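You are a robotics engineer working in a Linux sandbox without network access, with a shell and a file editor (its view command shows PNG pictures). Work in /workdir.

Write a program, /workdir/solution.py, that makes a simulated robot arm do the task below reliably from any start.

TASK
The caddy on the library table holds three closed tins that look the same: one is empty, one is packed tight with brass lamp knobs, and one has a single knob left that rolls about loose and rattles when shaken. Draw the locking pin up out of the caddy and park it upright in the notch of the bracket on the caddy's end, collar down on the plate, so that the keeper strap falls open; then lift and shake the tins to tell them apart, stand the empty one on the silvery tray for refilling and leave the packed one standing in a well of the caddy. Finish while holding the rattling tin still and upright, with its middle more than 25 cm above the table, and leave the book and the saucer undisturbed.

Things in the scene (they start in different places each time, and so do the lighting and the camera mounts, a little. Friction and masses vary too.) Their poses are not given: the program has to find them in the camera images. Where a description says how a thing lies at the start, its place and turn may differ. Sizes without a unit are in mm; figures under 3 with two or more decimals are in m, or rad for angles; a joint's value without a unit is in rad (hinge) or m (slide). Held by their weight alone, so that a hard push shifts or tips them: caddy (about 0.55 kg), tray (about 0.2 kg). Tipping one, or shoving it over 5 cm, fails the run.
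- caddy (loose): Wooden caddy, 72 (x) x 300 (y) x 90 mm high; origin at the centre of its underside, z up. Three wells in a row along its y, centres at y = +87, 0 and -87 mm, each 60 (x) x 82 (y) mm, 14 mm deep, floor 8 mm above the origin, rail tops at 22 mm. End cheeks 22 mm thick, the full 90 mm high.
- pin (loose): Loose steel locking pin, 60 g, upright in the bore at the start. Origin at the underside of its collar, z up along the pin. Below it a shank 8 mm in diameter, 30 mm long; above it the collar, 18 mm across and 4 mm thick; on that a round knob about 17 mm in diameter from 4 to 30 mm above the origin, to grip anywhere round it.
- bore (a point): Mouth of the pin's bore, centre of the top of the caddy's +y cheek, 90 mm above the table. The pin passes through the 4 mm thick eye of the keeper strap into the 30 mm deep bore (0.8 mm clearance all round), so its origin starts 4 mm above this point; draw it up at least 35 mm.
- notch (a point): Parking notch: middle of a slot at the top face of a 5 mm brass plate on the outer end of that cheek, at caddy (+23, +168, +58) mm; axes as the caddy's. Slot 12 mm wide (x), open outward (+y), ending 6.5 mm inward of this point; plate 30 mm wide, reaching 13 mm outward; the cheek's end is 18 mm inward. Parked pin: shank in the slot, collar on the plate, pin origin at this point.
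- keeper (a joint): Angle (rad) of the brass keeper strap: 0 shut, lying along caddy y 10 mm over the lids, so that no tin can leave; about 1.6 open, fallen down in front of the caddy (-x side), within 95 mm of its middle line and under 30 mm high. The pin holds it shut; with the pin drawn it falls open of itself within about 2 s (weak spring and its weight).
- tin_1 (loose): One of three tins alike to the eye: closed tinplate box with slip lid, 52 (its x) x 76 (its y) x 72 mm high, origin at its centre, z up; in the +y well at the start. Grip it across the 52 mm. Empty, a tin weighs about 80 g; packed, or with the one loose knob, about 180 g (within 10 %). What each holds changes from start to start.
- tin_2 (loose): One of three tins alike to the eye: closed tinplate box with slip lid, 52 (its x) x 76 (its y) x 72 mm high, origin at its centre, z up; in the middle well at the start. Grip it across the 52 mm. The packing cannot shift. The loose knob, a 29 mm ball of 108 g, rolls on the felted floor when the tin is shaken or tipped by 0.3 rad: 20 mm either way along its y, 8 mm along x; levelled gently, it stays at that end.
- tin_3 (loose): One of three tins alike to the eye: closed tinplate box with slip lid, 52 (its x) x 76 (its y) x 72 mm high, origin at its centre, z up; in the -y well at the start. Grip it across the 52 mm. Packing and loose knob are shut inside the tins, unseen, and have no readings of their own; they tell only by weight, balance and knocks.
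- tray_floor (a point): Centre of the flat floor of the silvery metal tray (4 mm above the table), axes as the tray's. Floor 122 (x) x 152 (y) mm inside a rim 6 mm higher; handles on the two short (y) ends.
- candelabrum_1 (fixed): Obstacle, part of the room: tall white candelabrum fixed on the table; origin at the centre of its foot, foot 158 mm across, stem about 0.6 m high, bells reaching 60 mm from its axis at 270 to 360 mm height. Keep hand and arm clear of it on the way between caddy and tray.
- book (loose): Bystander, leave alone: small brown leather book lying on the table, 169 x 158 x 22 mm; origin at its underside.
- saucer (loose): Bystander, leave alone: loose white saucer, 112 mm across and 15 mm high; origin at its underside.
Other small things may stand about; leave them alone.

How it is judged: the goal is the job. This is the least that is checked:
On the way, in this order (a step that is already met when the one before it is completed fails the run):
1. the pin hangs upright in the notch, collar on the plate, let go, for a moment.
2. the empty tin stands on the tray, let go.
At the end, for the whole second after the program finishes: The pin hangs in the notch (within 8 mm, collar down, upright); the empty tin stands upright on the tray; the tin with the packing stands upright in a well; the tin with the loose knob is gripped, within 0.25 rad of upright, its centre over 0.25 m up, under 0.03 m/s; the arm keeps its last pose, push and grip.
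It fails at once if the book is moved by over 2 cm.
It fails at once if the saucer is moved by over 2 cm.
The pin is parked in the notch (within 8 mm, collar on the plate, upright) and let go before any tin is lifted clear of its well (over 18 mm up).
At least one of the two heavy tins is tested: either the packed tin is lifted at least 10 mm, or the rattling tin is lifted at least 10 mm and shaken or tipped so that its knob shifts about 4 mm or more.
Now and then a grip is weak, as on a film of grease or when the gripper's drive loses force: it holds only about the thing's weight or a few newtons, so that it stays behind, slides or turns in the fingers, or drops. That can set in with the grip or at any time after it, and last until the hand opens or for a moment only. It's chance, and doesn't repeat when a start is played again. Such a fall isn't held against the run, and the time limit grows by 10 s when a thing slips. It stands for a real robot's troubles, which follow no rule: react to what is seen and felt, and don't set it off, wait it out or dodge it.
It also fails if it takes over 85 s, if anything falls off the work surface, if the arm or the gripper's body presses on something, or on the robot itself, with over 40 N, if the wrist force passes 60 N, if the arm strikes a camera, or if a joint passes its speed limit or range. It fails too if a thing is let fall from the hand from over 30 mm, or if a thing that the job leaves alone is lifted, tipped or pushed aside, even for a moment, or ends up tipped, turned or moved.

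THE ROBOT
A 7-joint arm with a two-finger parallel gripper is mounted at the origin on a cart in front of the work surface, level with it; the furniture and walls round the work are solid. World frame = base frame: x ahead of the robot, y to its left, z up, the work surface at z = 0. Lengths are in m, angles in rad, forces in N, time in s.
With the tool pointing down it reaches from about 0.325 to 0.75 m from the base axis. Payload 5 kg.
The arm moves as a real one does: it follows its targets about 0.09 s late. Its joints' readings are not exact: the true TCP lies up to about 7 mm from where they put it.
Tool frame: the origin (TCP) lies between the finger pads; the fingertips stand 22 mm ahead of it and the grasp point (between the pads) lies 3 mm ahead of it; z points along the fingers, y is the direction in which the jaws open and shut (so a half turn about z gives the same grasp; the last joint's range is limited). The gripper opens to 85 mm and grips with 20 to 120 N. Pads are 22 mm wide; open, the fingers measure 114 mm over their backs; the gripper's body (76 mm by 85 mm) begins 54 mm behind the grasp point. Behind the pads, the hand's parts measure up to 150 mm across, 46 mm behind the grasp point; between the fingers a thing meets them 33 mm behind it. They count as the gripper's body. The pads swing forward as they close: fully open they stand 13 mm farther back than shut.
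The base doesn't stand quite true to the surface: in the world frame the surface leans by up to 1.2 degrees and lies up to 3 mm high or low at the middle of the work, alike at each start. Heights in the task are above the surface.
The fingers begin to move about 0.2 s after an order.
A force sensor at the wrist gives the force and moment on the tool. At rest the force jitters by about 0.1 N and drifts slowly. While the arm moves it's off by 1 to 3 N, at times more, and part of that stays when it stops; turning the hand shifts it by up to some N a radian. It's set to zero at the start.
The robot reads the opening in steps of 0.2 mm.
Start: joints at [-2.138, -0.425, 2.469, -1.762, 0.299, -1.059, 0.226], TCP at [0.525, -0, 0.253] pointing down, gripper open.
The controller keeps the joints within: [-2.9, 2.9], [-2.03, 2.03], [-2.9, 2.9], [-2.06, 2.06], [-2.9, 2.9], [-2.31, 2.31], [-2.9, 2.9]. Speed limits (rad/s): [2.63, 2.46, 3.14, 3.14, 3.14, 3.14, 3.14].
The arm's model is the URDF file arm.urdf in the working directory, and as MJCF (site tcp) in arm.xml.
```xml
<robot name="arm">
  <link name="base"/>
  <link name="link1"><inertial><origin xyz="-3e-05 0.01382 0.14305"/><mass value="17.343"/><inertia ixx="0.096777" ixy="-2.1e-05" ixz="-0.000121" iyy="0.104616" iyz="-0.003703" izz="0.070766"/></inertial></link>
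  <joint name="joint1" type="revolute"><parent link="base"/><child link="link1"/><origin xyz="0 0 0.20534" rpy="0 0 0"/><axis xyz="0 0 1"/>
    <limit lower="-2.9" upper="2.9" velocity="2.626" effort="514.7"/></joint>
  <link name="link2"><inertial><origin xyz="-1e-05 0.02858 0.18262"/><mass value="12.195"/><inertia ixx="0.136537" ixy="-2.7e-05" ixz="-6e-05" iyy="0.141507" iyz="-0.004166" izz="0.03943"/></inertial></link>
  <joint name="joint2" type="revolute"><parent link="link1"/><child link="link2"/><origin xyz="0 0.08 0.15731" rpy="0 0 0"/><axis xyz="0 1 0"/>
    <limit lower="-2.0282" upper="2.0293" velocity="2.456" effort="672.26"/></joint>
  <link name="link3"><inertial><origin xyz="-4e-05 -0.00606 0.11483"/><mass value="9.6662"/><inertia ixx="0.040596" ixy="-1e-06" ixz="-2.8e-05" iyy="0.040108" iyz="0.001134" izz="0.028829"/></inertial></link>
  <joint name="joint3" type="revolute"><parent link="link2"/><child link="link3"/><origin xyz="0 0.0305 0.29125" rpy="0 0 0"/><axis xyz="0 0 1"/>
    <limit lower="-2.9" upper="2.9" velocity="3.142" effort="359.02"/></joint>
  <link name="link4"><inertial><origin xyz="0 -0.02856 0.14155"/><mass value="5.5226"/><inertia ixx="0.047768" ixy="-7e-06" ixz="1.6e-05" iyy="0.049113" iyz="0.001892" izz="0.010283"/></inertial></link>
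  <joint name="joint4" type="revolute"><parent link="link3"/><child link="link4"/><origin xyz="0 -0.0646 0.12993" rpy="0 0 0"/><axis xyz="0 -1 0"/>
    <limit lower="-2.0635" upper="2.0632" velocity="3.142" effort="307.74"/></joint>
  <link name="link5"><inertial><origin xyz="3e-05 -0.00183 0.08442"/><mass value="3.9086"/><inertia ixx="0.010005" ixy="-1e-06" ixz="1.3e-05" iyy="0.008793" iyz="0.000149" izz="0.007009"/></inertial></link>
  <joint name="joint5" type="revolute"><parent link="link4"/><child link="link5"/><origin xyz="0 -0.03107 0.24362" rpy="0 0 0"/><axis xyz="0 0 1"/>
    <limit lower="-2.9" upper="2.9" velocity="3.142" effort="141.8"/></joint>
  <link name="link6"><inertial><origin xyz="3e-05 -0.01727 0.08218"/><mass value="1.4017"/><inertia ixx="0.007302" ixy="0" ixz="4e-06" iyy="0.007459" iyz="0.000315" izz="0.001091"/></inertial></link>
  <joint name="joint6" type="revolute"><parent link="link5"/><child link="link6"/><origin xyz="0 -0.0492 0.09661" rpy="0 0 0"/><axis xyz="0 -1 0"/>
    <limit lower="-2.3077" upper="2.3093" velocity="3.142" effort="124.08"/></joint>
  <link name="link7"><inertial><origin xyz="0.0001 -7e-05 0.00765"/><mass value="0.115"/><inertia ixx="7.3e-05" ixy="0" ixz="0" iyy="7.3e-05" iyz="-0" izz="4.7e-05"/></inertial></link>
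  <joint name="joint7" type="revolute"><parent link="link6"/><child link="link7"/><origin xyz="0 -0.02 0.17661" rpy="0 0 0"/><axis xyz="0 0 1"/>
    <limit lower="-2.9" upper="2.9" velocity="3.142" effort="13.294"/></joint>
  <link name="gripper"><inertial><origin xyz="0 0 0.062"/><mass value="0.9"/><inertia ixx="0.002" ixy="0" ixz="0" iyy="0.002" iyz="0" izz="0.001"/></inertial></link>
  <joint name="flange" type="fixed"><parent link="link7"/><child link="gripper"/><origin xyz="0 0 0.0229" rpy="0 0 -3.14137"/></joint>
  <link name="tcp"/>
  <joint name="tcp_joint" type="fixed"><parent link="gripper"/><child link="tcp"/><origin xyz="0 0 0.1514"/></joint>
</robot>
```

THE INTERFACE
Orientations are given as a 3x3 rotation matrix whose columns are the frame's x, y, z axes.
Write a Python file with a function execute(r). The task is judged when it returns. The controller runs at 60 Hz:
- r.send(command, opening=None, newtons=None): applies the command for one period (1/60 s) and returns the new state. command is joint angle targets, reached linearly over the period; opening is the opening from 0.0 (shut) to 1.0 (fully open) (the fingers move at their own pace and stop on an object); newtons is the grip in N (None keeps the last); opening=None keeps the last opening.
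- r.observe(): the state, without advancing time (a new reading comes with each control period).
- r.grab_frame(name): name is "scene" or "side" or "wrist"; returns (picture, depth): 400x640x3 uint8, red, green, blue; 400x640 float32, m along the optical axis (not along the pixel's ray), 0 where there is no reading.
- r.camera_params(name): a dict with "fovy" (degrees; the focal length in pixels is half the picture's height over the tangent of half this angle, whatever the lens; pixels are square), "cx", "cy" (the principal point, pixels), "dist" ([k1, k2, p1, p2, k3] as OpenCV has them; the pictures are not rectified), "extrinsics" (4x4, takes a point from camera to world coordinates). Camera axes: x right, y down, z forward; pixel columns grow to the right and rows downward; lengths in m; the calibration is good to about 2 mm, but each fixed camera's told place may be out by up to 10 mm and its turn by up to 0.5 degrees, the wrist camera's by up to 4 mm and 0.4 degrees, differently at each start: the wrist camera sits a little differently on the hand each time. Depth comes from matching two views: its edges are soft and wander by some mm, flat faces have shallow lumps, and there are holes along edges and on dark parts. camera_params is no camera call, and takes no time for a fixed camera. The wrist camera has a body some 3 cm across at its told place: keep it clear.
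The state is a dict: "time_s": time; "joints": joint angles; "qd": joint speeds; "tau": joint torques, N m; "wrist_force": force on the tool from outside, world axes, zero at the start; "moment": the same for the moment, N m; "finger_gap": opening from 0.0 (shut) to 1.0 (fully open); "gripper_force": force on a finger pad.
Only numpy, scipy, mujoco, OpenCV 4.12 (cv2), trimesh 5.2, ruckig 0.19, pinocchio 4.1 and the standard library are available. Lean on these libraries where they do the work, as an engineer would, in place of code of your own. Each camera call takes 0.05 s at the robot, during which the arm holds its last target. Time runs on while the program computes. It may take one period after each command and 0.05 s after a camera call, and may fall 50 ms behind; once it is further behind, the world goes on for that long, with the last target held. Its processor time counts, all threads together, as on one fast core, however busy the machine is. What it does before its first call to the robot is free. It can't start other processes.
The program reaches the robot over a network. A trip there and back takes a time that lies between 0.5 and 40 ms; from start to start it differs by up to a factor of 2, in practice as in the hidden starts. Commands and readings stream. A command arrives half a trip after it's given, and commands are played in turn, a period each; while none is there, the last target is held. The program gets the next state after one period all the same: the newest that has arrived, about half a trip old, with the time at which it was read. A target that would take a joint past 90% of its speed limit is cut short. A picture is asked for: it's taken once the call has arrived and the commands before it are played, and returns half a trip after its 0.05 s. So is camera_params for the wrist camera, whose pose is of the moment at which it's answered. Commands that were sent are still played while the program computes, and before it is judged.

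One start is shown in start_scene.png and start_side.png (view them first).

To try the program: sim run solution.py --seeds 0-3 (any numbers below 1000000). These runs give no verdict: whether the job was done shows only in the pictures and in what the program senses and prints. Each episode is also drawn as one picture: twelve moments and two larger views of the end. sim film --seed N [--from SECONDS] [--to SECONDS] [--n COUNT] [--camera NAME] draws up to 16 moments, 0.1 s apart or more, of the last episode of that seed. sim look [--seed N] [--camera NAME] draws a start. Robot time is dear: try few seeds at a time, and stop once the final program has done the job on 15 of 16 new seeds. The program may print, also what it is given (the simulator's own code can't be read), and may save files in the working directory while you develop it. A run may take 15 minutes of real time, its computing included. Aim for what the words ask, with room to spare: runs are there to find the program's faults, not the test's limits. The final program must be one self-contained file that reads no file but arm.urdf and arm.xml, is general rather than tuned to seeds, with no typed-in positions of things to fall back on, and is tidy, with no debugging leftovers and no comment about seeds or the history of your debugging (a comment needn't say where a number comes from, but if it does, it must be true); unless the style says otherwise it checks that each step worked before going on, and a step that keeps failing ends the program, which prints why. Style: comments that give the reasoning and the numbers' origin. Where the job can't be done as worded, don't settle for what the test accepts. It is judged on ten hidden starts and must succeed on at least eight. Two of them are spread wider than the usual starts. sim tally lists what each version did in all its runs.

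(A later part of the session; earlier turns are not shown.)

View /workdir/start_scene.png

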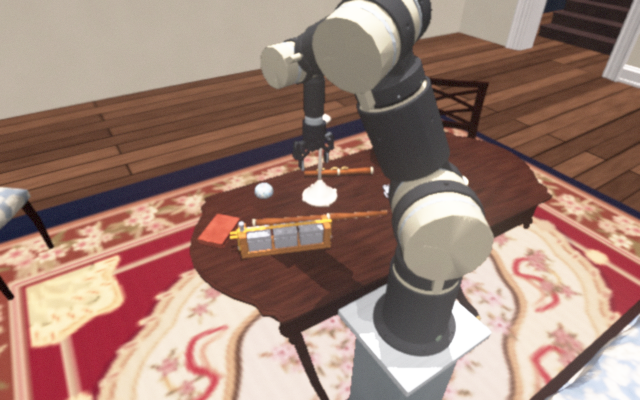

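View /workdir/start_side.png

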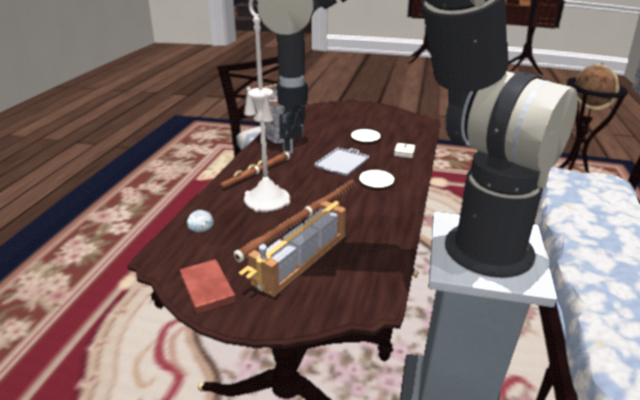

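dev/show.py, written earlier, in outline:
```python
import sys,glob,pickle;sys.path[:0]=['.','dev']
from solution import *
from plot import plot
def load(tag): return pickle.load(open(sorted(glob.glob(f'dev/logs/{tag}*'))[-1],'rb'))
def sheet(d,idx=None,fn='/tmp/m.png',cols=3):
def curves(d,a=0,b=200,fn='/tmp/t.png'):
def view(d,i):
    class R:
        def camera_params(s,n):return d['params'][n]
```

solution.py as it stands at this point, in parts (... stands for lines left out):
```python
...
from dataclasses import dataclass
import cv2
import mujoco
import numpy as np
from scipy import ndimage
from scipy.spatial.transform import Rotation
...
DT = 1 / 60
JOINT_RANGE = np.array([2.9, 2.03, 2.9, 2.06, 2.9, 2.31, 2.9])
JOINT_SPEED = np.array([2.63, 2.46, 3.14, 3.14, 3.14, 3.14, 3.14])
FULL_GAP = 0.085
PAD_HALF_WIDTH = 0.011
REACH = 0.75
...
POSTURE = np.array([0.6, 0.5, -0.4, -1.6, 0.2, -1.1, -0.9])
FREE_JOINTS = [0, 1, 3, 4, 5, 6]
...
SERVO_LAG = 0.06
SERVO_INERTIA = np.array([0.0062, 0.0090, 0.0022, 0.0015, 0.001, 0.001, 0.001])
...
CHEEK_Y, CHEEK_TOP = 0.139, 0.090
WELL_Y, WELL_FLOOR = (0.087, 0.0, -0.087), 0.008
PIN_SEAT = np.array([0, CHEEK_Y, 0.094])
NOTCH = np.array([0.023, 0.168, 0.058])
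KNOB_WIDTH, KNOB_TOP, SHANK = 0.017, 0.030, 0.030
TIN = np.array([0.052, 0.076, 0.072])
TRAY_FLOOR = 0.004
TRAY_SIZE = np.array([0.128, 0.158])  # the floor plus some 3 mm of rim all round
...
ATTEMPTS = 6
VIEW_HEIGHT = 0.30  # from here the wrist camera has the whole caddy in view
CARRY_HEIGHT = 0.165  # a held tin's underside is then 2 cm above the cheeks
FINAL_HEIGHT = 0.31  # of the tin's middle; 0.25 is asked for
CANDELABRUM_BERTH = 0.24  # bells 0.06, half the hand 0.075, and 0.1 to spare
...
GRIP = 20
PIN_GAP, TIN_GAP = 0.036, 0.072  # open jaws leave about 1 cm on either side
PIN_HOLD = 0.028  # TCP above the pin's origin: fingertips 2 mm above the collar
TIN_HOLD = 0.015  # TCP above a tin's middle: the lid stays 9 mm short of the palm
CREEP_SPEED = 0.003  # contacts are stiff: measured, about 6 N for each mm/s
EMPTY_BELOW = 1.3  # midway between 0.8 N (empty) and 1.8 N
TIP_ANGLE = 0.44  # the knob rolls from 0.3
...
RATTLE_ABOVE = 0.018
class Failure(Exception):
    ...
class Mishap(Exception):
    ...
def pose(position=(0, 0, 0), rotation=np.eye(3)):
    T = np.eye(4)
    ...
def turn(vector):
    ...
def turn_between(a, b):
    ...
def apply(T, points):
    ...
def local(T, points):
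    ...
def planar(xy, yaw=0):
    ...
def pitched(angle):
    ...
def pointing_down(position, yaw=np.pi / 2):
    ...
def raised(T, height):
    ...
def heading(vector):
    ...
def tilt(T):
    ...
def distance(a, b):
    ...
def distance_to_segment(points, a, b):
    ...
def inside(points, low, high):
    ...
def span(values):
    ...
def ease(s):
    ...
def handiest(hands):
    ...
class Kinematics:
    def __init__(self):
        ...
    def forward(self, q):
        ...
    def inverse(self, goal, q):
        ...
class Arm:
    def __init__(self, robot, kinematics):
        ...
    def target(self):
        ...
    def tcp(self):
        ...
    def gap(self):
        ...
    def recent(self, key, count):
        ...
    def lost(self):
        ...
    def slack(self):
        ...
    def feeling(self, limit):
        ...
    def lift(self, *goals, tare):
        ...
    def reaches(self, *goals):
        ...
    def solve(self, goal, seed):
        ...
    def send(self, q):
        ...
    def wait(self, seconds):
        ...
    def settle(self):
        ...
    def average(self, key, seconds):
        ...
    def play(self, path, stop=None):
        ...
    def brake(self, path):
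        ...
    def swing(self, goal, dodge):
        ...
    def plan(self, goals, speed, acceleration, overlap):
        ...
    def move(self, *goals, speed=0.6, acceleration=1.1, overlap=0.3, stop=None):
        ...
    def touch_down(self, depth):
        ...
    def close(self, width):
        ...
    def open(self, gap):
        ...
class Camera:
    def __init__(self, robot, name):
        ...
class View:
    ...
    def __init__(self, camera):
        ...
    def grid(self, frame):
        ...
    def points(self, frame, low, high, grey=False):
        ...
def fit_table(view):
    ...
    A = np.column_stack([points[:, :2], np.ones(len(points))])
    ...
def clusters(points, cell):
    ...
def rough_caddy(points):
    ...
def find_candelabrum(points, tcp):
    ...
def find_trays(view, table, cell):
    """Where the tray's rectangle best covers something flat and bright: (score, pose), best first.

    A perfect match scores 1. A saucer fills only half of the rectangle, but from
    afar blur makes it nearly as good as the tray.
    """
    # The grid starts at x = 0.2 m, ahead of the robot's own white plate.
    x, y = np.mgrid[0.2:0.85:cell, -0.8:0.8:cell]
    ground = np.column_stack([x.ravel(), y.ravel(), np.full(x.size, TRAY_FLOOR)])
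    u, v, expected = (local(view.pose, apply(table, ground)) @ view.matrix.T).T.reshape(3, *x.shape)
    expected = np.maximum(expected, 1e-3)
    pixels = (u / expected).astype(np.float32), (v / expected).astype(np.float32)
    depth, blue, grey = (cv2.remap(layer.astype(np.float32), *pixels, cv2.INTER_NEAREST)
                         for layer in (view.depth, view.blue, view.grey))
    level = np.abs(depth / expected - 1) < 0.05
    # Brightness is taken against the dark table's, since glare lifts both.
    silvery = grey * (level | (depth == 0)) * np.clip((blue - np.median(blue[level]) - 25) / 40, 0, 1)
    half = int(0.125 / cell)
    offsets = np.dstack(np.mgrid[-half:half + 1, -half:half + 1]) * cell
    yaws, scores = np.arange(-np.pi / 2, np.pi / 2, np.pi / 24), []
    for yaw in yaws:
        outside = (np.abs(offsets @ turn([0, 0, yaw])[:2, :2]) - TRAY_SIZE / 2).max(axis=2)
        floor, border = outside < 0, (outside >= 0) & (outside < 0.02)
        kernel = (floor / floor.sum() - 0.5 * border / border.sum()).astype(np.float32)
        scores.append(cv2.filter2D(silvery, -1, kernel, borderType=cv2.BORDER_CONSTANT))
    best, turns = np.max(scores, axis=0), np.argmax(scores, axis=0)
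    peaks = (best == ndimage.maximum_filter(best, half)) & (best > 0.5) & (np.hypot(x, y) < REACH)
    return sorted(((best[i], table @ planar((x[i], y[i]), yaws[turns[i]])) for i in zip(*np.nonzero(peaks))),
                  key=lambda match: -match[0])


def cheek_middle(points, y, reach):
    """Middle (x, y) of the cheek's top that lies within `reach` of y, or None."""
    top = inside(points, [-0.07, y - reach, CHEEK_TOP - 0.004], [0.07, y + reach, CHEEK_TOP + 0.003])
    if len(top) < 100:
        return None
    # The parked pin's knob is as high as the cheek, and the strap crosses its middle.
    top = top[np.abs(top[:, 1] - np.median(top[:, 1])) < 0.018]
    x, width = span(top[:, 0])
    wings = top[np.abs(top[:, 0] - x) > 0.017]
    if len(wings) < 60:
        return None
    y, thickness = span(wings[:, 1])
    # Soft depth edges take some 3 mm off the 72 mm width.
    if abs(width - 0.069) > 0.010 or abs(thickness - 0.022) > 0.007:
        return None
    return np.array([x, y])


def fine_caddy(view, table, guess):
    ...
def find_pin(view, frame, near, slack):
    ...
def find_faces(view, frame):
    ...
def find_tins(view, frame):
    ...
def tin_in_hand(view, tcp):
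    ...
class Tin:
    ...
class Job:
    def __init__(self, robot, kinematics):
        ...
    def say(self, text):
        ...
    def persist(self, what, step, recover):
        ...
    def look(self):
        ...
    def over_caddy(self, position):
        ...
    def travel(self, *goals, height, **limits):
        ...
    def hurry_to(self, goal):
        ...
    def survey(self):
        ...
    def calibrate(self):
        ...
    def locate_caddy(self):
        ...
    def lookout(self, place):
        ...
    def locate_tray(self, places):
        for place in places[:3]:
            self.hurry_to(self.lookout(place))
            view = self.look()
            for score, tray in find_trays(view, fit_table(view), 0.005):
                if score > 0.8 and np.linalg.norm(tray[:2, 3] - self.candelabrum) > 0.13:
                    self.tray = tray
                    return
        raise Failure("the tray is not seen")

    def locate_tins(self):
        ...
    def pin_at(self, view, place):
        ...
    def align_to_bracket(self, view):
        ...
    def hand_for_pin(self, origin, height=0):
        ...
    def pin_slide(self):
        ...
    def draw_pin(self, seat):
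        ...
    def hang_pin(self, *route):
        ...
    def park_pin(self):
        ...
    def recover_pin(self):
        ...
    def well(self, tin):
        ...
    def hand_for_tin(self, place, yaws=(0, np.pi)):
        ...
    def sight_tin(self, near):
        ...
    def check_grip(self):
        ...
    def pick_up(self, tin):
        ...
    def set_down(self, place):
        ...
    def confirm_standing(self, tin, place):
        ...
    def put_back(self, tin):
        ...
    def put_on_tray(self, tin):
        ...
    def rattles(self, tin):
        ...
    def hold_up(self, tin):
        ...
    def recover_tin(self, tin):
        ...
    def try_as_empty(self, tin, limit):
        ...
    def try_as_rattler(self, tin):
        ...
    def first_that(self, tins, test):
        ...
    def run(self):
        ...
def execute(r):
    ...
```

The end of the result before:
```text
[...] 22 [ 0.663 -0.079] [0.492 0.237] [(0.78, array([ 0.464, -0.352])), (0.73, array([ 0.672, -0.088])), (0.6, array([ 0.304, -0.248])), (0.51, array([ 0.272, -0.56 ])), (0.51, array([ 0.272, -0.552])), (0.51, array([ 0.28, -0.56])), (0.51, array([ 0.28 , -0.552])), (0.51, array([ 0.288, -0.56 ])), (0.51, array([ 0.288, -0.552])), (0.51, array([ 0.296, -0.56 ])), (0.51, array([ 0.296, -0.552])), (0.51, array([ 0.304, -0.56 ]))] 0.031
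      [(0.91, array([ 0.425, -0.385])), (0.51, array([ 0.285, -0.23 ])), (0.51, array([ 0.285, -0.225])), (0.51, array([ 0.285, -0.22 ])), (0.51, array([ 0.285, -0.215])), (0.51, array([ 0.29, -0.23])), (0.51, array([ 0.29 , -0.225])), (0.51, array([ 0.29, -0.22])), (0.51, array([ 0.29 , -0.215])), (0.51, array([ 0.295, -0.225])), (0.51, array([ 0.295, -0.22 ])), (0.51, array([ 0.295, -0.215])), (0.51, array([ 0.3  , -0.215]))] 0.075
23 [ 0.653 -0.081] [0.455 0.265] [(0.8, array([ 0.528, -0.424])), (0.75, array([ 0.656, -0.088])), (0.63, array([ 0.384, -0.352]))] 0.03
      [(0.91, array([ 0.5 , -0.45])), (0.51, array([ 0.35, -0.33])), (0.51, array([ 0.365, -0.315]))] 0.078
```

```bash
cd /workdir; python - <<'E'
s=open('solution.py').read()
a=s.index("    peaks = (best ==");b=s.index("def cheek_middle")
s=s[:a]+'''    best[np.hypot(x, y) > REACH] = 0
    matches = []
    while best.max() > 0.55:
        i = np.unravel_index(best.argmax(), best.shape)
        matches.append((best[i], table @ planar((x[i], y[i]), yaws[turns[i]])))
        best[np.hypot(x - x[i], y - y[i]) < 0.11] = 0
    return matches


'''+s[b:]
s=s.replace("if score > 0.8 and","if score > 0.73 and").replace('''            for score, tray in find_trays(view, fit_table(view), 0.005):
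''','''            # Seen from here the tray scores about 0.9, a saucer under 0.6.
            for score, tray in find_trays(view, fit_table(view), 0.005):
''')
open('solution.py','w').write(s)
E
cat > dev/clear.py <<'E'
import sys;sys.path[:0]=['.','dev']
from show import *
import solution
K=Kinematics();np.set_printoptions(precision=3,suppress=True,linewidth=170)
d=load('016');pts=[]
for i in (0,1):
    v,tcp=view(d,i);pts.append(v.points(np.eye(4),[.25,-.12,.42],[.62,.3,.9]))
P=np.vstack(pts);K.forward(d['frames'][0][2]['joints'])
def fr(b):return pose(K.data.xpos[b],K.data.xmat[b].reshape(3,3))
Q=local(fr(6),P);n=Q[(np.hypot(Q[:,0],Q[:,2])<.07)]
print('wrist housing along y',np.percentile(n[:,1],[.5,2,50,98,99.5]))
for y in np.arange(-.08,.18,.03):
    m=Q[(abs(Q[:,1]-y)<.015)&(Q[:,0]>-.01)&(np.hypot(Q[:,0],Q[:,2])<.08)]
    if len(m):print(round(y,2),len(m),np.median(np.hypot(m[:,0],m[:,2])))
print(fr(6)[:3])
for q3 in (-.6,-.4,-.2,0,.2):
    q=POSTURE.copy();q[2]=q3;out=[]
    for z in (.055,.165):
        ok=[r for r in np.arange(.3,.85,.005) if K.inverse(pointing_down([r,0,z],.9),q) is not None];out+=[ok[0],ok[-1]]
    print(q3,np.array(out))
E
python dev/clear.py
```

```text
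wrist housing along y [-0.     0.014  0.129  0.141  0.142]
-0.02 31 0.07341106410862996
0.01 191 0.0689262896090238
0.04 43 0.052263565862151744
0.07 226 0.06297544322901724
0.1 382 0.061214425862365585
0.13 1924 0.03648627849994319
[[-0.975 -0.224 -0.     0.521]
 [-0.224  0.975 -0.     0.02 ]
 [ 0.    -0.    -1.     0.604]]
-0.6 [0.315 0.735 0.31  0.725]
-0.4 [0.345 0.74  0.335 0.725]
-0.2 [0.38  0.745 0.36  0.73 ]
0 [0.41  0.75  0.385 0.735]
0.2 [0.44  0.755 0.41  0.74 ]
```

```bash
cd /workdir; cat > dev/clear2.py <<'E'
import sys;sys.path[:0]=['.','dev']
from show import *
K=Kinematics();np.set_printoptions(precision=3,suppress=True,linewidth=170)
C=np.array([.645,-.10])
th=np.linspace(0,2*np.pi,16,endpoint=False)
def cyl(a,b,r):
    a,b=np.array(a,float),np.array(b,float);u=(b-a)/np.linalg.norm(b-a);e=np.cross(u,[.3,.5,.8]);e/=np.linalg.norm(e);f=np.cross(u,e)
    return np.vstack([a+s*(b-a)+r*(np.outer(np.cos(th),e)+np.outer(np.sin(th),f)) for s in np.linspace(0,1,6)])
PARTS=[('house',6,cyl([0,-.06,0],[0,.142,0],.062)),('l6',6,cyl([0,-.02,0],[0,-.02,.2],.045)),('fore',5,cyl([0,0,-.25],[0,0,.1],.065)),('elbow',4,cyl([0,-.12,0],[0,.2,0],.085)),
 ('hand',8,np.vstack([cyl([0,-.075,.105],[0,.075,.105],.02),cyl([0,0,0],[0,0,.1],.045),cyl([.066,-.04,.03],[.066,.015,.03],.02)]))]
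def clear(Q):
    best={}
    for q in Q[::3]:
        K.forward(q)
        for n,b,P in PARTS:
            W=P@K.data.xmat[b].reshape(3,3).T+K.data.xpos[b];r=np.linalg.norm(W[:,:2]-C,axis=1)
            dd=np.minimum(np.hypot(np.maximum(r-.025,0),np.maximum(W[:,2]-.62,0)),np.hypot(np.maximum(r-.06,0),np.maximum(abs(W[:,2]-.315)-.045,0)))
            best[n]=min(best.get(n,9),round(float(dd.min()),3))
    return best
if __name__=='__main__':
  for tag in ('012','017','018','021'):print(tag,clear(np.array([l[1]['joints'] for l in load(tag)['log']])))
  d=load('017')
  class R:
    def __init__(s):s.Q=[];s.q=d['log'][0][1]['joints']
    def observe(s):return dict(joints=s.q,finger_gap=1.,time_s=0)
    def send(s,q,*a):s.q=q;s.Q.append(j.arm.q);return s.observe()
    def camera_params(s,n):return d['params'][n]
  for cad,yaw in (((.41,.09),-.55),((.52,.10),-.55),((.52,.10),0.05),((.52,.29),-.55),((.41,.29),.1)):
   for tray in ((.56,-.31),(.56,-.45),(.39,-.32),(.40,-.48)):
    r=R();j=Job(r,K);j.caddy=planar(cad,yaw);j.candelabrum=C+[.005,.018];j.grip=np.linalg.inv(pointing_down([0,0,TIN_HOLD]));st='swing'
    try:
        away=np.append(j.arm.tcp[:2,3]-j.candelabrum,0);j.arm.swing(j.over_caddy([0,0,.3]),.06*away/np.linalg.norm(away));n=len(r.Q);st='pin'
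        j.travel(j.hand_for_pin(NOTCH,.07),j.hand_for_pin(NOTCH),height=.15);j.arm.move(j.hand_for_pin(NOTCH,.06));st='look'
        j.hurry_to(j.lookout(np.array([*tray,0])));j.hurry_to(j.over_caddy([0,0,.3]));sel=[];low=[]
        for y in WELL_Y:
            st='tin%.2f'%y;w=j.caddy@pose([0,y,.044]);h=j.hand_for_tin(w);j.travel(raised(h,.065),h,height=.125)
            for yy,z in ((y,.13),(y/2,.155),(0,.155)):
                level=j.hand_for_tin(j.caddy@pose([0,yy,z]));pv=pose(j.grip[:3,3]);T=[level@pv@pitched(a)@np.linalg.inv(pv) for a in (.44,-.44)]
                if j.arm.reaches(*T):break
            sel.append(round(yy-y,2));j.travel(level,height=CARRY_HEIGHT)
            for t in T:j.arm.move(t);j.arm.move(level)
            j.travel(raised(h,.09),raised(h,.016),height=CARRY_HEIGHT);st+='tray';m=len(r.Q)
            rest=j.hand_for_tin(planar(tray,.4)@pose([0,0,.04]),np.arange(4)*np.pi/2);j.travel(raised(rest,.05),raised(rest,.022),height=CARRY_HEIGHT,overlap=.35)
            P=local(j.caddy,np.array([K.forward(q)[:3,3] for q in r.Q[m:]]));k=np.argmax(np.hypot(P[:,0],P[:,1]-y)>.002);near=(abs(P[:,0])<.085)&(abs(P[:,1])<.2)&(np.arange(len(P))>=k);low.append(round(float(P[near,2].min()-.051),3))
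            j.arm.move(rest);j.arm.move(raised(rest,.065))
        print(cad,yaw,tray,sel,low,clear(np.array(r.Q)),min(clear(np.array(r.Q[:n])).values()))
    except Failure as e:print(cad,yaw,tray,st,e)
E
python dev/clear2.py
```

```text
012 {'house': 0.038, 'l6': 0.068, 'fore': 0.09, 'elbow': 0.137, 'hand': 0.033}
017 {'house': 0.026, 'l6': 0.068, 'fore': 0.077, 'elbow': 0.132, 'hand': 0.033}
018 {'house': 0.058, 'l6': 0.068, 'fore': 0.111, 'elbow': 0.119, 'hand': 0.033}
021 {'house': 0.019, 'l6': 0.068, 'fore': 0.071, 'elbow': 0.091, 'hand': 0.033}
(0.41, 0.09) -0.55 (0.56, -0.31) [0.0, 0.0, 0.04] [0.11, 0.11, 0.11] {'house': 0.0, 'l6': 0.068, 'fore': 0.037, 'elbow': 0.157, 'hand': 0.033} 0.033
(0.41, 0.09) -0.55 (0.56, -0.45) [0.0, 0.0, 0.04] [0.11, 0.11, 0.11] {'house': 0.021, 'l6': 0.068, 'fore': 0.071, 'elbow': 0.054, 'hand': 0.033} 0.033
(0.41, 0.09) -0.55 (0.39, -0.32) [0.0, 0.0, 0.04] [0.108, 0.11, 0.109] {'house': 0.066, 'l6': 0.068, 'fore': 0.128, 'elbow': 0.183, 'hand': 0.033} 0.033
(0.41, 0.09) -0.55 (0.4, -0.48) [0.0, 0.0, 0.04] [0.11, 0.11, 0.109] {'house': 0.066, 'l6': 0.068, 'fore': 0.122, 'elbow': 0.094, 'hand': 0.033} 0.033
(0.52, 0.1) -0.55 (0.56, -0.31) [0.0, 0.0, 0.0] [0.11, 0.11, 0.109] {'house': 0.0, 'l6': 0.068, 'fore': 0.032, 'elbow': 0.157, 'hand': 0.033} 0.033
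(0.52, 0.1) -0.55 (0.56, -0.45) [0.0, 0.0, 0.0] [0.11, 0.11, 0.109] {'house': 0.015, 'l6': 0.068, 'fore': 0.065, 'elbow': 0.054, 'hand': 0.033} 0.033
(0.52, 0.1) -0.55 (0.39, -0.32) [0.0, 0.0, 0.0] [0.105, 0.106, 0.107] {'house': 0.061, 'l6': 0.068, 'fore': 0.125, 'elbow': 0.183, 'hand': 0.033} 0.033
(0.52, 0.1) -0.55 (0.4, -0.48) [0.0, 0.0, 0.0] [0.11, 0.11, 0.109] {'house': 0.061, 'l6': 0.068, 'fore': 0.119, 'elbow': 0.094, 'hand': 0.033} 0.033
(0.52, 0.1) 0.05 (0.56, -0.31) [0.0, 0.0, 0.0] [0.11, 0.11, 0.109] {'house': 0.0, 'l6': 0.011, 'fore': 0.013, 'elbow': 0.157, 'hand': 0.021} 0.033
(0.52, 0.1) 0.05 (0.56, -0.45) [0.0, 0.0, 0.0] [0.11, 0.11, 0.109] {'house': 0.0, 'l6': 0.011, 'fore': 0.013, 'elbow': 0.054, 'hand': 0.021} 0.033
(0.52, 0.1) 0.05 (0.39, -0.32) [0.0, 0.0, 0.0] [0.11, 0.11, 0.11] {'house': 0.0, 'l6': 0.011, 'fore': 0.013, 'elbow': 0.183, 'hand': 0.021} 0.033
(0.52, 0.1) 0.05 (0.4, -0.48) [0.0, 0.0, 0.0] [0.11, 0.11, 0.112] {'house': 0.0, 'l6': 0.011, 'fore': 0.013, 'elbow': 0.094, 'hand': 0.021} 0.033
(0.52, 0.29) -0.55 (0.56, -0.31) pin the pose at [0.609 0.399 0.181] is out of reach
(0.52, 0.29) -0.55 (0.56, -0.45) pin the pose at [0.609 0.399 0.181] is out of reach
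(0.52, 0.29) -0.55 (0.39, -0.32) pin the pose at [0.609 0.399 0.181] is out of reach
(0.52, 0.29) -0.55 (0.4, -0.48) pin the pose at [0.609 0.399 0.181] is out of reach
(0.41, 0.29) 0.1 (0.56, -0.31) [0.0, 0.0, 0.0] [0.112, 0.11, 0.11] {'house': 0.0, 'l6': 0.068, 'fore': 0.037, 'elbow': 0.157, 'hand': 0.033} 0.033
(0.41, 0.29) 0.1 (0.56, -0.45) [0.0, 0.0, 0.0] [0.112, 0.11, 0.11] {'house': 0.021, 'l6': 0.068, 'fore': 0.071, 'elbow': 0.054, 'hand': 0.033} 0.033
(0.41, 0.29) 0.1 (0.39, -0.32) [0.0, 0.0, 0.0] [0.112, 0.11, 0.11] {'house': 0.066, 'l6': 0.068, 'fore': 0.129, 'elbow': 0.183, 'hand': 0.033} 0.033
(0.41, 0.29) 0.1 (0.4, -0.48) [0.0, 0.0, 0.0] [0.112, 0.11, 0.11] {'house': 0.066, 'l6': 0.068, 'fore': 0.121, 'elbow': 0.094, 'hand': 0.033} 0.033
```

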